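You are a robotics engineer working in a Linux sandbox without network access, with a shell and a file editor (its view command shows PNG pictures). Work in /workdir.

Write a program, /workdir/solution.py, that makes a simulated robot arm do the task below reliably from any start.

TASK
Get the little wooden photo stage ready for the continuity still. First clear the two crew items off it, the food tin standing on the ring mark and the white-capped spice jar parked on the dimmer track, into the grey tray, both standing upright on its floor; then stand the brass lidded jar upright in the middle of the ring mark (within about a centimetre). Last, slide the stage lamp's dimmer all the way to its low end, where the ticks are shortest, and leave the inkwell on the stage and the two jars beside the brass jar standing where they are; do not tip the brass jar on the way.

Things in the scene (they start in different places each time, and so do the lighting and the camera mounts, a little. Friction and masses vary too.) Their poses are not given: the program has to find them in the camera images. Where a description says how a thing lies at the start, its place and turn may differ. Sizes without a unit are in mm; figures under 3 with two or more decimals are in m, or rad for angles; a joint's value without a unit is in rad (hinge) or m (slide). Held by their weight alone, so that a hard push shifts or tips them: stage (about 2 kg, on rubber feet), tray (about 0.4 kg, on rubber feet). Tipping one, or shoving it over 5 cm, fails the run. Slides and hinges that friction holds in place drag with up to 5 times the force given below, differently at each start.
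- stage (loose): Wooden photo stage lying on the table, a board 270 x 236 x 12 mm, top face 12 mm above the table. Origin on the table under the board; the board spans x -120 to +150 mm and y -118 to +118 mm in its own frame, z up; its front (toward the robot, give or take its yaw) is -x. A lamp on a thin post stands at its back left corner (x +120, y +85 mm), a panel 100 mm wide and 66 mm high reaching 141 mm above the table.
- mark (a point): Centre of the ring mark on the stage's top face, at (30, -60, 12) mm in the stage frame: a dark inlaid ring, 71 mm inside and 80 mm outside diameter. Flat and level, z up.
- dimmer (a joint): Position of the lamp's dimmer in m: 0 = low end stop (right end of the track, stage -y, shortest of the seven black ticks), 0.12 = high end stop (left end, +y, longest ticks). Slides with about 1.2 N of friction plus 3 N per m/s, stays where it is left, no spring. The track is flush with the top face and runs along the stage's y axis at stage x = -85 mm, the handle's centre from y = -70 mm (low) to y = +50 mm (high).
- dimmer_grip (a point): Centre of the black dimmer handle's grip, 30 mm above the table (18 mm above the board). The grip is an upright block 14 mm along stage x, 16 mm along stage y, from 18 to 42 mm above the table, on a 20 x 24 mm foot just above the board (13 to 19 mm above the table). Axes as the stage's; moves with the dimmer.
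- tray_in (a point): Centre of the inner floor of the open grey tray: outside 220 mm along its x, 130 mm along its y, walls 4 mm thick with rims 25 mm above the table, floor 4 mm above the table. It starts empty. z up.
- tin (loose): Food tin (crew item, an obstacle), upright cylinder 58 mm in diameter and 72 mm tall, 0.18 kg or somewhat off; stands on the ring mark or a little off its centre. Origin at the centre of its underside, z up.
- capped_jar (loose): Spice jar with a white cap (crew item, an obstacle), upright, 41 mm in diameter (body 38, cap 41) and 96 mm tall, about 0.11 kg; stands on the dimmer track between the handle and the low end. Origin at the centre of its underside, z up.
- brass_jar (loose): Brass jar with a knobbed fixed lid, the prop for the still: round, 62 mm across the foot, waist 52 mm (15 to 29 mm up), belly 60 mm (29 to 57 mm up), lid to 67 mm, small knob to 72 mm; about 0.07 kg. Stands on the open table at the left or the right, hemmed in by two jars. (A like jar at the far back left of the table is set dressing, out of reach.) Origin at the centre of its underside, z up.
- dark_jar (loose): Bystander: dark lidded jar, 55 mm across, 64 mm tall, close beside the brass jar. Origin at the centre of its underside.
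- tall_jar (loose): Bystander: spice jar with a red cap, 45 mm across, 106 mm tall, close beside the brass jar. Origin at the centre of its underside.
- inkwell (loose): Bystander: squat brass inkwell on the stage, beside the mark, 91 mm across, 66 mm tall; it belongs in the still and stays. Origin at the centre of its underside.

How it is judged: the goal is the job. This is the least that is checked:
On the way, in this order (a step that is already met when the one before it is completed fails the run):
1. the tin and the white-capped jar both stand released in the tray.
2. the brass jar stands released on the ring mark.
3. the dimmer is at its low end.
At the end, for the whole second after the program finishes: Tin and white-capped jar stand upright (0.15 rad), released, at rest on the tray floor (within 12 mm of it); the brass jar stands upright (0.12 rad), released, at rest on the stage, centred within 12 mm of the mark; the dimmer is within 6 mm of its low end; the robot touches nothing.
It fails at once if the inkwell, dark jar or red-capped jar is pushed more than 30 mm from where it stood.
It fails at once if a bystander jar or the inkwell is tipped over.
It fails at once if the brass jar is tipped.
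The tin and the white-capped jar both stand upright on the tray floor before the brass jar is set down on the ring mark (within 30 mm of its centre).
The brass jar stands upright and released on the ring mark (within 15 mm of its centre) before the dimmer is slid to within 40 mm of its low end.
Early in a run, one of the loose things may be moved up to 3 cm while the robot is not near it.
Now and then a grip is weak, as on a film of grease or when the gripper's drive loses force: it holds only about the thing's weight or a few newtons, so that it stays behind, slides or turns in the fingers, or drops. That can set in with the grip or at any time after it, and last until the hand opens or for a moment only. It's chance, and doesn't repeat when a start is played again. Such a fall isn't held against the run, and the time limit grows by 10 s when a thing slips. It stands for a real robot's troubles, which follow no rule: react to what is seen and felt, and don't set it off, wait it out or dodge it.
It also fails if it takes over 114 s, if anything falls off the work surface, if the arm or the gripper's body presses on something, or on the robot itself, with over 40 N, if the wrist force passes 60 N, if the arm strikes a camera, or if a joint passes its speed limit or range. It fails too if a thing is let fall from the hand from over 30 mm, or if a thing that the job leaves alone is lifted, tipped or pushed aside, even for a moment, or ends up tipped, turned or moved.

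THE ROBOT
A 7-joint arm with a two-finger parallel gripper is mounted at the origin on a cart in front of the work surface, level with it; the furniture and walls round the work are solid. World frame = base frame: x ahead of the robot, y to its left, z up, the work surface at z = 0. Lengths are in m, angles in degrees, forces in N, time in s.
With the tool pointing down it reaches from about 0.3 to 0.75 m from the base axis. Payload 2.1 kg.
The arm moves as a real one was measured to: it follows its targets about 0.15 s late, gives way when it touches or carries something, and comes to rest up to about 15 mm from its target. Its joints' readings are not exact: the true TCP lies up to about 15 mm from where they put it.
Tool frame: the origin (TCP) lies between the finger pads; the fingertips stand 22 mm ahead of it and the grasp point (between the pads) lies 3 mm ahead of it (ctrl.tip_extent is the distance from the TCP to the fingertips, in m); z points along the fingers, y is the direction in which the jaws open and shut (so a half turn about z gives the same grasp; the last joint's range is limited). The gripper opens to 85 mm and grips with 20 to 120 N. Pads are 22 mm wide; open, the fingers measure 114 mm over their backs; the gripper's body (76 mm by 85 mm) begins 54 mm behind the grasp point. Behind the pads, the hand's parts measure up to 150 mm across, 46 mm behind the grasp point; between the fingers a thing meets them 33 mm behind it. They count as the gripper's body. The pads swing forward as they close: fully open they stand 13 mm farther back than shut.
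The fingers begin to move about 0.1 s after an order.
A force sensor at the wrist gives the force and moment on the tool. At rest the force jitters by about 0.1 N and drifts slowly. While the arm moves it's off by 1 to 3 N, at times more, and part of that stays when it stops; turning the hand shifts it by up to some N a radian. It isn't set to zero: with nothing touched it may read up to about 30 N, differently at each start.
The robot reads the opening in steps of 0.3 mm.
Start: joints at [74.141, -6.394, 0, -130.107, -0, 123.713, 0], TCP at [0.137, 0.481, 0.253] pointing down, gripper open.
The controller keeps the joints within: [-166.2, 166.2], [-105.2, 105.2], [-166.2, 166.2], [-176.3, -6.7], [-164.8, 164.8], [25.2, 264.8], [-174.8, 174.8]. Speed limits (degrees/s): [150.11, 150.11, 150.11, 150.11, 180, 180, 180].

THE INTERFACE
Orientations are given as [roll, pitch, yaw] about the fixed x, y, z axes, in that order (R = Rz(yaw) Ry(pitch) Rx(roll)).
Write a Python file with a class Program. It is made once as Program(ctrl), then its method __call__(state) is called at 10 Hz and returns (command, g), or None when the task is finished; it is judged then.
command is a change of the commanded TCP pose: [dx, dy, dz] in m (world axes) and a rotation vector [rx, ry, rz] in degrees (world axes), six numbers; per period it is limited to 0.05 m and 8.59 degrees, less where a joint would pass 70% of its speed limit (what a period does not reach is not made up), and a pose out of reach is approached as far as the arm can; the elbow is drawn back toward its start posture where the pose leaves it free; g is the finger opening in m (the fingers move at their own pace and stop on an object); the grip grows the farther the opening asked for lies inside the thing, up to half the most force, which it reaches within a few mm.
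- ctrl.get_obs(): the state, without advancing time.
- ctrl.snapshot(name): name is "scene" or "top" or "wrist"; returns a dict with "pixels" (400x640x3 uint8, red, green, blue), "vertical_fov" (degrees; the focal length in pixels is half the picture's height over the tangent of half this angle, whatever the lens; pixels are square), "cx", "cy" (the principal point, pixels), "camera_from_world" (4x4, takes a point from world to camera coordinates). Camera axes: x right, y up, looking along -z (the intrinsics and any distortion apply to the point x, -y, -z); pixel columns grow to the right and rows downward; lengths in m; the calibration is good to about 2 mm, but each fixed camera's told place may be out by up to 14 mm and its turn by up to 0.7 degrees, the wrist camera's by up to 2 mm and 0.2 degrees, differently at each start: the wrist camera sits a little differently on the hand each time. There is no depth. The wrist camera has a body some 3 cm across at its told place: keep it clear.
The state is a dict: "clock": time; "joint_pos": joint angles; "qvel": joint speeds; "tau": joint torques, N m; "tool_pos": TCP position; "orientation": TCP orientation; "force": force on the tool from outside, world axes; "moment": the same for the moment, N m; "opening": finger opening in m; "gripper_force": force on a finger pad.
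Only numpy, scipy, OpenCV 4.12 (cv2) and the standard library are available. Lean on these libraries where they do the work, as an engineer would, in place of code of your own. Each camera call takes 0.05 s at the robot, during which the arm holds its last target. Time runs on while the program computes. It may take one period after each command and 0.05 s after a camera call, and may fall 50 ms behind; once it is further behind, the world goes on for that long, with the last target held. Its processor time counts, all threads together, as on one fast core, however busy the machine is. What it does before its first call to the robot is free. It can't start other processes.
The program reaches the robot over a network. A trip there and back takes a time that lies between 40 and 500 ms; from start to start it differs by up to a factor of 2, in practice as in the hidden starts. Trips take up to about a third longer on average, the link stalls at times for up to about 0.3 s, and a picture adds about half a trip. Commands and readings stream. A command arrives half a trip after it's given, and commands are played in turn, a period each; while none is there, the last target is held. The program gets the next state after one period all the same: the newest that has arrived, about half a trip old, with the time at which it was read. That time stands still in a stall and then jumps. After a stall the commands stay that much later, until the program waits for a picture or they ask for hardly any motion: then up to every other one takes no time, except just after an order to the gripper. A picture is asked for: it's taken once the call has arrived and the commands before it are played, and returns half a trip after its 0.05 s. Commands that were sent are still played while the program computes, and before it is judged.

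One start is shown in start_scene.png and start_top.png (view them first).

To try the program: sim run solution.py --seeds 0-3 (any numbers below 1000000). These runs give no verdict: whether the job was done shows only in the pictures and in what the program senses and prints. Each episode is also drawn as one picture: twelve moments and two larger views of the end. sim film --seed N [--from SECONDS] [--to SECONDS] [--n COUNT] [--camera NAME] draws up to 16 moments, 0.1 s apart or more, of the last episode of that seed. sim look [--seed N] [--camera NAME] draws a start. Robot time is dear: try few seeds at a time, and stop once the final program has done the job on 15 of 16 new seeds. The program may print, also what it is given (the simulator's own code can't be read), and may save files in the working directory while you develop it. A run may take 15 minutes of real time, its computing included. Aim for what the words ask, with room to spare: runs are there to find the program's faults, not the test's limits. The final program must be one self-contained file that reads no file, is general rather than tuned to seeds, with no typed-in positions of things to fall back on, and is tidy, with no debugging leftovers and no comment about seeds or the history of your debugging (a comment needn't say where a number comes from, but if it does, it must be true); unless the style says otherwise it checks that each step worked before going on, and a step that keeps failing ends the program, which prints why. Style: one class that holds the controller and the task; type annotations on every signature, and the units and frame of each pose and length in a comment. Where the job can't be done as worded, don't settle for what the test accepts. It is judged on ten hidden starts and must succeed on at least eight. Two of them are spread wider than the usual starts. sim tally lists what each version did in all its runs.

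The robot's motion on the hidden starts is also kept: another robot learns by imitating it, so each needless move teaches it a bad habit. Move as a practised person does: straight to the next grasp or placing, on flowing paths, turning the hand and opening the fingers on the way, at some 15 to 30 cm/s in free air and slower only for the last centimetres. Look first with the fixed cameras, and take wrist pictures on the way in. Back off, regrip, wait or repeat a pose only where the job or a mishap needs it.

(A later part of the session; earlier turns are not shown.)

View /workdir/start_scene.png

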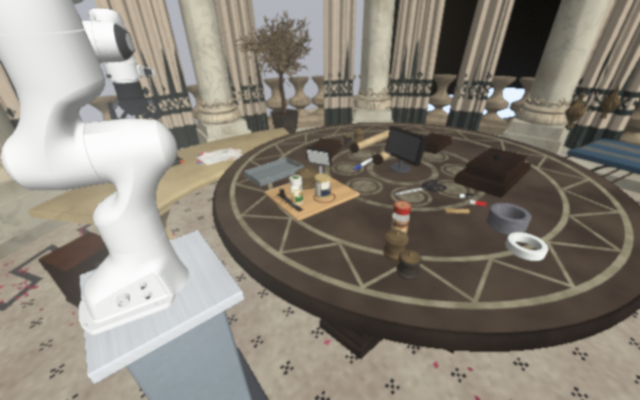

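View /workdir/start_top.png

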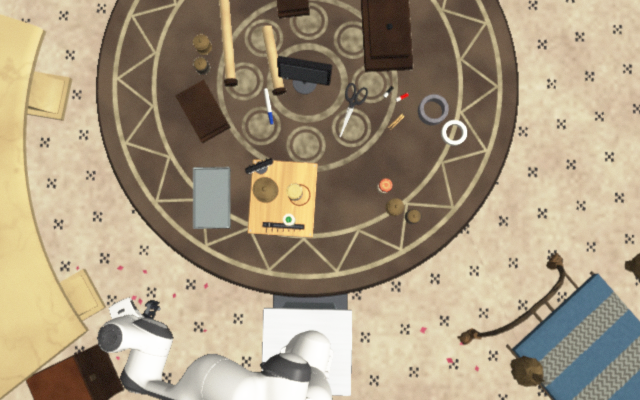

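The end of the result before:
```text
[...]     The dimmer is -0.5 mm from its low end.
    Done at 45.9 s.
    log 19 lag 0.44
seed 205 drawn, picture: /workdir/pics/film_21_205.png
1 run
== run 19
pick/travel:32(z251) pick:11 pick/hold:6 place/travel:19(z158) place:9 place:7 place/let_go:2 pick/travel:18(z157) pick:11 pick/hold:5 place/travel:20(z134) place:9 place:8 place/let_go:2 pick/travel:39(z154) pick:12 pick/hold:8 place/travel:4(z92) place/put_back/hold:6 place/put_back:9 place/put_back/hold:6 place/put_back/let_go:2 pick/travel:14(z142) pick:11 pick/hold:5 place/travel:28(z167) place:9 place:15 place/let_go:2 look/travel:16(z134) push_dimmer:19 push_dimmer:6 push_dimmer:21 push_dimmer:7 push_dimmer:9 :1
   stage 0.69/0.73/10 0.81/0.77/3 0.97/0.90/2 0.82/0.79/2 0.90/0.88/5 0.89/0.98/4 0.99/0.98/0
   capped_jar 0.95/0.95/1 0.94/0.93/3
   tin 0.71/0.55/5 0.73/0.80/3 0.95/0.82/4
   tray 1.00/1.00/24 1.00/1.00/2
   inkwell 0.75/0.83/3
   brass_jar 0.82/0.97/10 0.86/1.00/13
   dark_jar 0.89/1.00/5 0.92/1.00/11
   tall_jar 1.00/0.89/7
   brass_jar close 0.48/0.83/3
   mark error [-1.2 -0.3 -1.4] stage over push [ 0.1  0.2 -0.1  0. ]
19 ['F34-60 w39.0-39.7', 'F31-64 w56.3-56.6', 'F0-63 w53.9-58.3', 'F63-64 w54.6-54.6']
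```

```bash
cd /workdir && python3 show.py 19 24.5 29; python3 show.py 19 38.5 46;  sim tally | tail -2
```

```text
24.52 [567.4 382.1  46.7] 5 [3.6 1.3 0.6] trim [7.2 5.  0. ] F [ 2.5 -2.1 -2.7] 44 85.1 0 transfer/pick/hold 
24.62 [567.4 382.1  46.7] 5 [4.  1.2 0.6] trim [7.2 5.  0. ] F [ 2.4 -2.2 -2.6] 44 85.1 0 transfer/pick/hold 
24.72 [567.4 382.1  46.7] 5 [4.  1.1 0.5] trim [7.2 5.  0. ] F [ 2.9 -2.2 -2.8] 44 84.4 0 transfer/pick/hold 
24.80 [567.4 382.1  46.7] 5 [3.8 1.4 0.3] trim [7.2 5.  0. ] F [ 2.5 -2.1 -2.7] 44 73.9 0 transfer/pick/hold 
24.93 [567.4 382.1  48.6] 5 [ 3.7  1.8 -1.6] trim [7.2 5.  0. ] F [-1.6 -6.7 18.9] 44 54.9 29 transfer/place/travel/follow 
25.02 [567.4 382.1  55.3] 5 [ 5.2  2.6 -6.6] trim [7.2 5.  0. ] F [ 2.4 -2.2 -3.5] 44 53.9 63 transfer/place/travel/follow 
25.13 [567.4 382.1  70. ] 5 [  4.9   2.3 -22.4] trim [7.2 5.  0. ] F [ 2.3 -2.3 -2.6] 44 53.9 63 transfer/place/travel/follow 
25.20 [567.4 382.1  92.2] 5 [  4.9   2.4 -44.6] trim [7.2 5.  0. ] F [ 2.3 -2.3 -0.5] 44 53.9 63 transfer/place/travel/follow 
25.32 [567.4 382.1  92.2] 5 [  5.    2.5 -44.6] trim [7.2 5.  0. ] F [ 2.7 -1.8 -3.2] 44 55.3 10 transfer/place/put_back/hold 
25.41 [567.4 382.1  92.2] 5 [  5.    2.5 -44.7] trim [7.2 5.  0. ] F [ 2.6 -2.3 -2.8] 44 58.0 0 transfer/place/put_back/hold 
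25.53 [567.4 382.1  92.2] 5 [  6.9   4.1 -42.3] trim [7.2 5.  0. ] F [ 2.4 -2.7 -3.9] 44 58.0 0 transfer/place/put_back/hold 
25.62 [567.4 382.1  92.2] 5 [ 10.9   6.9 -34.5] trim [7.2 5.  0. ] F [ 2.1 -2.6 -5.3] 44 58.0 0 transfer/place/put_back/hold 
25.73 [567.4 382.1  92.2] 5 [ 15.2   9.7 -15.8] trim [7.2 5.  0. ] F [ 3.4 -0.6 -3.4] 44 58.0 0 transfer/place/put_back/hold 
25.82 [567.4 382.1  92.2] 5 [15.5  9.8 -2.1] trim [7.2 5.  0. ] F [ 3.1 -2.3 -1. ] 44 58.0 0 transfer/place/put_back/hold 
25.89 [567.4 382.1  90.3] 5 [14.8  9.5  5.4] trim [7.2 5.  0. ] F [ 2.9 -1.9 -0.8] 44 58.0 0 transfer/place/put_back/follow 
26.03 [567.4 382.1  84. ] 5 [12.3  7.9  9.2] trim [7.2 5.  0. ] F [ 2.6 -1.  -2.8] 44 58.0 0 transfer/place/put_back/follow 
26.13 [567.4 382.1  73.6] 5 [11.   6.6 17.6] trim [7.2 5.  0. ] F [ 2.5 -2.1 -2.8] 44 58.0 0 transfer/place/put_back/follow 
26.23 [567.4 382.1  62.6] 5 [10.9  6.5 28.4] trim [7.2 5.  0. ] F [ 2.8 -1.8 -2.4] 44 58.0 0 transfer/place/put_back/follow 
26.32 [567.4 382.1  54.5] 5 [10.9  6.5 36.4] trim [7.2 5.  0. ] F [ 2.8 -1.7 -2.9] 44 58.0 0 transfer/place/put_back/follow 
26.43 [567.4 382.1  49.7] 5 [10.7  6.3 40.8] trim [7.2 5.  0. ] F [ 2.6 -2.2 -2.2] 44 58.0 0 transfer/place/put_back/follow 
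26.53 [567.4 382.1  47.4] 5 [ 9.3  5.4 39.8] trim [7.2 5.  0. ] F [ 2.2 -2.  -1.6] 44 58.0 0 transfer/place/put_back/follow 
26.63 [567.4 382.1  46.7] 5 [ 6.6  3.5 32.1] trim [7.2 5.  0. ] F [ 2.7 -1.9 -2.1] 44 58.0 0 transfer/place/put_back/follow 
26.73 [567.4 382.1  46.7] 5 [ 7.   6.8 29.3] trim [7.2 5.  0. ] F [ 1.7 -1.1 13.6] 44 58.0 8 transfer/place/put_back/follow 
26.83 [567.4 382.1  46.7] 5 [ 7.3  9.  28.6] trim [7.2 5.  0. ] F [ 1.6 -0.4 15.5] 44 58.0 9 transfer/place/put_back/hold 
26.93 [567.4 382.1  46.7] 5 [ 7.8 11.4 27.7] trim [7.2 5.  0. ] F [ 1.2  1.2 18. ] 44 58.0 10 transfer/place/put_back/hold 
27.02 [567.4 382.1  46.7] 5 [ 7.5 12.1 25.5] trim [7.2 5.  0. ] F [ 3.  -0.2  2.4] 44 58.0 1 transfer/place/put_back/hold 
27.13 [567.4 382.1  46.7] 5 [ 9.5  9.  21.7] trim [7.2 5.  0. ] F [ 2.2 -0.1 16.1] 44 58.3 10 transfer/place/put_back/hold 
27.23 [567.4 382.1  46.7] 5 [ 9.7  8.8 21.7] trim [7.2 5.  0. ] F [ 2.  -1.7 16.5] 44 58.3 10 transfer/place/put_back/hold 
27.33 [567.4 382.1  46.7] 5 [ 9.7  8.8 21.7] trim [7.2 5.  0. ] F [ 1.8 -1.4 17.2] 44 58.3 10 transfer/place/put_back/hold 
27.43 [567.4 382.1  68.3] 5 [9.7 8.8 0. ] trim [7.2 5.  0. ] F [ 1.9 -1.5 17.7] 85 58.3 10 transfer/place/put_back/let_go 
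27.52 [567.4 382.1  68.3] 5 [ 9.7  8.8 -0. ] trim [7.2 5.  0. ] F [ 1.7 -1.4 17.9] 85 58.3 11 transfer/place/put_back/let_go 
27.62 [567.4 382.1  70.2] 5 [ 9.7  8.8 -1.9] trim [7.2 5.  0. ] F [ 1.9 -1.2 17.9] 85 58.3 10 transfer/pick/travel/follow 
27.72 [567.4 382.1  76.9] 5 [ 9.7  8.9 -8.6] trim [7.2 5.  0. ] F [ 2.  -1.3 18. ] 85 58.3 10 transfer/pick/travel/follow 
27.82 [567.4 382.1  91.3] 5 [  9.9   9.  -22.7] trim [7.2 5.  0. ] F [ 3.6 -0.5  1.8] 85 59.7 1 transfer/pick/travel/follow 
27.93 [567.4 382.1 110.4] 5 [  9.4   6.7 -45. ] trim [7.2 5.  0. ] F [ 3.1 -2.1 -2.7] 85 74.2 0 transfer/pick/travel/follow 
28.02 [567.4 382.1 128. ] 5 [  9.9   5.9 -62.7] trim [7.2 5.  0. ] F [ 3.5 -3.6 -0.8] 85 84.4 1 transfer/pick/travel/follow 
28.13 [577.5 388.   65.6] 4 [0. 0. 0.] trim [7.2 5.  0. ] F [ 2.3 -2.3 -2.9] 85 85.1 0 transfer/pick/travel/follow 
28.23 [577.5 388.   67.5] 4 [0.9 1.  0.9] trim [7.2 5.  0. ] F [ 1.9 -1.9 -4.7] 85 85.1 0 transfer/pick/travel/follow 
28.33 [577.5 388.   74.2] 4 [3.7 2.9 5.2] trim [7.2 5.  0. ] F [ 1.6 -2.2 -4.4] 85 85.1 0 transfer/pick/travel/follow 
28.43 [577.4 387.9  88.8] 4 [5.5 3.9 7.3] trim [7.2 5.  0. ] F [ 2.6 -1.7 -4.1] 85 85.1 0 transfer/pick/travel/follow 
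28.49 [575.7 386.9 108.2] 4 [7.8 5.  2.5] trim [7.2 5.  0. ] F [ 2.5 -0.7 -2.6] 85 85.1 0 transfer/pick/travel/follow 
28.62 [572.5 385.1 126.5] 4 [  8.4   4.9 -13.5] trim [7.2 5.  0. ] F [ 2.7 -2.7  1.9] 85 85.1 0 transfer/pick/travel/follow 
28.73 [569.2 383.2 137.2] 4 [  6.9   2.9 -51.2] trim [7.2 5.  0. ] F [ 1.4 -4.2 -5.7] 85 85.1 0 transfer/pick/travel/follow 
28.83 [567.6 382.2 141.3] 4 [  9.8   4.4 -66. ] trim [7.2 5.  0. ] F [ 2.  -2.5 -6.1] 85 85.1 0 transfer/pick/travel/follow 
28.93 [567.4 382.1 141.7] 4 [ 16.8   9.2 -56.7] trim [7.2 5.  0. ] F [ 2.2 -1.6 -5.8] 85 85.1 0 transfer/pick/travel/follow 
38.60 [493.8  24.1 121.1] -12 [ 31.5 -42.1  17.5] trim [5.2 1.2 0. ] F [ 2.3 -1.9 -2.6] 0 0.0 0 dim_lamp/look_at_dimmer/travel/follow 
38.69 [493.8  23.2 119.4] -12 [ 22.1 -24.7  16.6] trim [5.2 1.2 0. ] F [ 3.5 -1.8 -1.8] 0 0.0 0 dim_lamp/push_dimmer/follow 
39.22 [493.7  20.1 114.1] -12 [ 4.3  6.1 17.8] trim [5.2 1.2 0. ] F [ 2.4 -2.2 -2.6] 0 0.0 0 dim_lamp/push_dimmer/follow 
39.31 [493.5  14.7 104.6] -12 [ 4.5 11.5 27.2] trim [5.2 1.2 0. ] F [ 2.3 -1.9 -2.7] 0 0.0 0 dim_lamp/push_dimmer/follow 
39.42 [493.3   9.1  92.5] -11 [ 4.7 17.1 39.3] trim [5.2 1.2 0. ] F [ 2.6 -2.  -2.2] 0 0.0 0 dim_lamp/push_dimmer/follow 
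39.52 [493.2   5.7  79.4] -11 [ 4.3 20.1 51.7] trim [5.2 1.2 0. ] F [ 2.9 -1.7 -2.3] 0 0.0 0 dim_lamp/push_dimmer/follow 
39.61 [493.    3.6  66.7] -11 [ 3.3 20.3 62.4] trim [5.2 1.2 0. ] F [ 2.4 -1.4 -2.2] 0 0.0 0 dim_lamp/push_dimmer/follow 
39.70 [491.9  -1.7  57.9] -11 [ 2.4 21.4 66.2] trim [5.2 1.2 0. ] F [ 1.6 -2.1 -2. ] 0 0.0 0 dim_lamp/push_dimmer/follow 
39.82 [490.  -11.1  52.1] -11 [ 2.2 23.7 60.1] trim [5.2 1.2 0. ] F [ 1.8 -2.4 -1.1] 0 0.0 0 dim_lamp/push_dimmer/follow 
39.90 [487.4 -24.   49.1] -11 [ 3.9 32.5 51.7] trim [5.2 1.2 0. ] F [ 1.9 -1.6 -1.9] 0 0.0 0 dim_lamp/push_dimmer/follow 
40.02 [484.8 -37.1  46.7] -11 [ 6.4 42.7 37.5] trim [5.2 1.2 0. ] F [ 3.2 -2.3 -2.8] 0 0.0 0 dim_lamp/push_dimmer/follow 
40.11 [482.  -50.7  46. ] -11 [ 9.1 53.1 27.2] trim [5.2 1.2 0. ] F [ 2.8 -1.1 -3. ] 0 0.0 0 dim_lamp/push_dimmer/follow 
40.21 [479.3 -64.3  46. ] -11 [11.5 58.7 19.1] trim [5.2 1.2 0. ] F [ 3.1 -0.3 -2.6] 0 0.0 0 dim_lamp/push_dimmer/follow 
40.32 [476.8 -76.7  46. ] -11 [13.  56.9 15.2] trim [5.2 1.2 0. ] F [ 1.8 -0.5 -2.2] 0 -0.0 1 dim_lamp/push_dimmer/follow 
40.41 [474.8 -86.6  46. ] -11 [12.7 54.6 14.7] trim [5.2 1.2 0. ] F [-2.5  2.3  5.8] 0 -0.0 5 dim_lamp/push_dimmer/follow 
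40.51 [473.4 -93.4  46. ] -11 [11.  48.4 14.7] trim [5.2 1.2 0. ] F [-1.   1.1  4.1] 0 -0.0 4 dim_lamp/push_dimmer/follow 
40.62 [472.6 -97.5  46. ] -11 [ 8.4 37.7 14.7] trim [5.2 1.2 0. ] F [-1.3  1.   4.4] 0 -0.0 4 dim_lamp/push_dimmer/follow 
40.72 [472.2 -99.6  46. ] -11 [ 5.8 26.5 14.7] trim [5.2 1.2 0. ] F [-1.6 -0.1  5. ] 0 -0.0 4 dim_lamp/push_dimmer/follow 
40.78 [ 472.  -100.3   46. ] -11 [ 4.1 19.6 14.7] trim [5.2 1.2 0. ] F [-1.8  0.5  4.5] 0 -0.0 4 dim_lamp/push_dimmer/follow 
40.91 [ 472.  -100.3   46. ] -11 [ 1.8  9.6 14.7] trim [5.2 1.2 0. ] F [-1.5  0.5  4.4] 0 -0.0 4 dim_lamp/push_dimmer/follow 
41.01 [ 471.8 -101.6   46. ] -11 [ 1.1  6.8 14.7] trim [5.2 1.2 0. ] F [-1.3  0.7  4.7] 0 -0.0 4 dim_lamp/push_dimmer 
41.12 [ 471.5 -102.9   46. ] -11 [ 0.9  6.2 14.7] trim [5.2 1.2 0. ] F [-1.7  0.8  4.4] 0 -0.0 4 dim_lamp/push_dimmer 
41.22 [ 471.2 -104.1   46. ] -11 [ 1.1  7.  14.7] trim [5.2 1.2 0. ] F [-1.6  0.9  4.7] 0 -0.0 4 dim_lamp/push_dimmer 
41.30 [ 471.  -105.4   46. ] -11 [ 1.3  8.2 14.7] trim [5.2 1.2 0. ] F [-1.4  1.   4.5] 0 -0.0 4 dim_lamp/push_dimmer 
41.42 [ 470.7 -106.7   46. ] -11 [ 1.4  8.8 14.7] trim [5.2 1.2 0. ] F [-1.6  0.9  4.7] 0 -0.0 4 dim_lamp/push_dimmer 
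41.52 [ 470.7 -106.7   46. ] -11 [ 1.1  7.3 14.7] trim [5.2 1.2 0. ] F [-1.6  1.   4.3] 0 -0.0 4 dim_lamp/push_dimmer 
41.62 [ 471.  -105.5   47.4] -11 [ 0.5  4.4 13.3] trim [5.2 1.2 0. ] F [-1.9  1.1  4.8] 0 -0.0 4 dim_lamp/push_dimmer/follow 
41.71 [ 471.7 -101.7   52.4] -11 [-0.6 -0.8  8.2] trim [5.2 1.2 0. ] F [-1.5  0.8  4.6] 0 -0.0 4 dim_lamp/push_dimmer/follow 
41.81 [472.7 -97.1  62.6] -11 [-1.8 -6.6 -1.9] trim [5.2 1.2 0. ] F [-1.8  0.6  4.5] 0 -0.0 4 dim_lamp/push_dimmer/follow 
41.91 [473.4 -93.6  76.6] -11 [ -2.7 -10.8 -15.9] trim [5.2 1.2 0. ] F [-1.7  0.7  4. ] 0 -0.0 4 dim_lamp/push_dimmer/follow 
42.02 [473.6 -92.5  92.3] -11 [ -2.8 -11.7 -31.5] trim [5.2 1.2 0. ] F [-1.4 -1.5  0.6] 0 -0.0 2 dim_lamp/push_dimmer/follow 
42.12 [473.7 -92.  107. ] -11 [ -1.2 -11.  -45.1] trim [5.2 1.2 0. ] F [ 2.3 -2.4 -3.7] 0 0.0 0 dim_lamp/push_dimmer/follow 
42.22 [473.8 -91.7 116.9] -11 [  2.5  -7.7 -49.8] trim [5.2 1.2 0. ] F [ 2.3 -1.8 -4.1] 0 0.0 0 dim_lamp/push_dimmer/follow 
42.29 [473.8 -91.5 121.5] -11 [  7.2  -5.3 -46.3] trim [5.2 1.2 0. ] F [ 2.6 -1.7 -3. ] 0 0.0 0 dim_lamp/push_dimmer/follow 
42.41 [473.8 -91.5 122. ] -11 [ 11.2  -3.  -29. ] trim [5.2 1.2 0. ] F [ 3.  -1.2 -4.3] 0 0.0 0 dim_lamp/push_dimmer/follow 
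42.52 [473.7 -91.2 120.1] -11 [11.7 -2.7 -8.2] trim [5.2 1.2 0. ] F [ 1.8 -2.4 -2.5] 0 0.0 0 dim_lamp/push_dimmer/follow 0.03
42.90 [473.2 -90.2 114. ] -11 [ 8.5 -2.3 21.4] trim [5.2 1.2 0. ] F [ 2.7 -2.  -2.9] 0 0.0 0 dim_lamp/push_dimmer/follow 
43.00 [472.4 -88.6 103.3] -12 [ 9.  -3.9 31.9] trim [5.2 1.2 0. ] F [ 2.6 -1.9 -2.5] 0 0.0 0 dim_lamp/push_dimmer/follow 
43.09 [471.6 -86.9  89.8] -12 [ 9.7 -5.5 45.3] trim [5.2 1.2 0. ] F [ 2.7 -1.9 -2.5] 0 0.0 0 dim_lamp/push_dimmer/follow 
43.19 [471.1 -85.9  75.9] -12 [ 9.3 -6.2 58.1] trim [5.2 1.2 0. ] F [ 2.8 -2.1 -2. ] 0 0.0 0 dim_lamp/push_dimmer/follow 
43.30 [470.8 -86.8  63.4] -12 [ 6.3 -4.  65.8] trim [5.2 1.2 0. ] F [ 2.6 -2.6 -2.5] 0 0.0 0 dim_lamp/push_dimmer/follow 
43.39 [470.  -90.7  55.3] -12 [ 2.9  1.8 65.8] trim [5.2 1.2 0. ] F [ 3.4 -2.1 -2.5] 0 0.0 0 dim_lamp/push_dimmer/follow 
43.49 [469.  -95.3  50.6] -12 [ 1.4  8.1 58.2] trim [5.2 1.2 0. ] F [ 1.7 -1.  -1.4] 0 0.0 0 dim_lamp/push_dimmer/follow 
43.59 [468.3 -98.8  48.1] -12 [ 1.1 12.6 46.5] trim [5.2 1.2 0. ] F [ 1.2 -1.4 -2.7] 0 0.0 0 dim_lamp/push_dimmer/follow 
43.68 [468.1 -99.7  45.5] -12 [ 0.9 13.3 36.2] trim [5.2 1.2 0. ] F [ 2.1 -1.5 -2.7] 0 0.0 0 dim_lamp/push_dimmer/follow 
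43.80 [ 468.  -100.    44.1] -12 [ 0.7 11.7 24.6] trim [5.2 1.2 0. ] F [ 2.1 -1.5 -3. ] 0 0.0 0 dim_lamp/push_dimmer/follow 
43.88 [ 468.  -100.3   43.9] -12 [ 0.3  8.8 19.3] trim [5.2 1.2 0. ] F [ 2.3 -1.9 -3.2] 0 0.0 0 dim_lamp/push_dimmer/follow 
44.00 [ 467.7 -101.6   43.9] -12 [-0.   5.1 16.4] trim [5.2 1.2 0. ] F [ 2.5 -2.5 -2.6] 0 0.0 0 dim_lamp/push_dimmer 
44.08 [ 467.4 -102.9   43.9] -12 [ 0.1  4.7 15.9] trim [5.2 1.2 0. ] F [ 2.4 -0.7 -2.1] 0 -0.0 1 dim_lamp/push_dimmer 
44.19 [ 467.2 -104.1   43.9] -12 [ 0.4  5.9 15.8] trim [5.2 1.2 0. ] F [ 2.2 -0.9 -1.3] 0 -0.0 1 dim_lamp/push_dimmer 
44.28 [ 466.9 -105.4   43.9] -12 [ 0.6  7.2 15.8] trim [5.2 1.2 0. ] F [ 2.2 -0.7 -1.5] 0 -0.0 1 dim_lamp/push_dimmer 
44.40 [ 466.7 -106.7   43.9] -12 [ 0.9  8.4 15.8] trim [5.2 1.2 0. ] F [ 2.1 -0.3 -1.3] 0 -0.0 1 dim_lamp/push_dimmer 
44.47 [ 466.4 -108.    43.9] -12 [ 1.1  9.5 15.8] trim [5.2 1.2 0. ] F [ 2.4 -0.1 -1.1] 0 -0.0 1 dim_lamp/push_dimmer 
44.60 [ 466.4 -108.    43.9] -12 [ 0.9  8.4 15.8] trim [5.2 1.2 0. ] F [ 2.4  0.1 -1.5] 0 -0.0 1 dim_lamp/push_dimmer 
44.69 [ 466.7 -106.6   45.2] -12 [ 0.3  5.8 14.5] trim [5.2 1.2 0. ] F [ 2.4 -0.  -1.6] 0 -0.0 1 dim_lamp/push_dimmer/follow 
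44.78 [ 467.6 -102.2   49.7] -12 [-0.9  0.2 10. ] trim [5.2 1.2 0. ] F [ 2.6  2.5 -0.9] 0 -0.0 2 dim_lamp/push_dimmer/follow 
44.89 [468.8 -96.6  59.1] -12 [-2.  -5.4  0.6] trim [5.2 1.2 0. ] F [ 2.6  2.  -1. ] 0 -0.0 2 dim_lamp/push_dimmer/follow 
44.99 [469.7 -92.1  72.5] -12 [ -2.9  -9.8 -12.8] trim [5.2 1.2 0. ] F [ 2.6  1.9 -1. ] 0 -0.0 2 dim_lamp/push_dimmer/follow 
45.08 [470.  -90.6  88.1] -12 [ -3.2 -11.2 -28.3] trim [5.2 1.2 0. ] F [ 2.4  0.5 -1.2] 0 -0.0 1 dim_lamp/push_dimmer/follow 
45.19 [470.1 -90.1 103.2] -12 [ -2.5 -11.1 -43. ] trim [5.2 1.2 0. ] F [ 2.  -2.3 -3.3] 0 -0.0 0 dim_lamp/push_dimmer/follow 
45.29 [470.2 -89.8 113.8] -12 [  1.5  -9.3 -49.9] trim [5.2 1.2 0. ] F [ 1.6 -3.1 -3.5] 0 0.0 0 dim_lamp/push_dimmer/follow 
45.38 [470.2 -89.6 119.1] -12 [  6.8  -6.5 -47.6] trim [5.2 1.2 0. ] F [ 2.1 -1.4 -4.3] 0 0.0 0 dim_lamp/push_dimmer/follow 
45.50 [470.2 -89.6 119.9] -12 [ 11.2  -2.8 -30.4] trim [5.2 1.2 0. ] F [ 2.5 -2.2 -3. ] 0 0.0 0 dim_lamp/push_dimmer/follow 
45.60 [470.2 -89.6 119.9] -12 [ 11.8  -2.3 -12.7] trim [5.2 1.2 0. ] F [ 2.8 -2.3 -2.7] 0 0.0 0  
version 11, dev.py: 1 runs, on seeds 205; peak wrist force 25 N, highest fall 3 mm, largest shift of a thing to be left alone 0 mm
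The program as it stands hasn't run.
```

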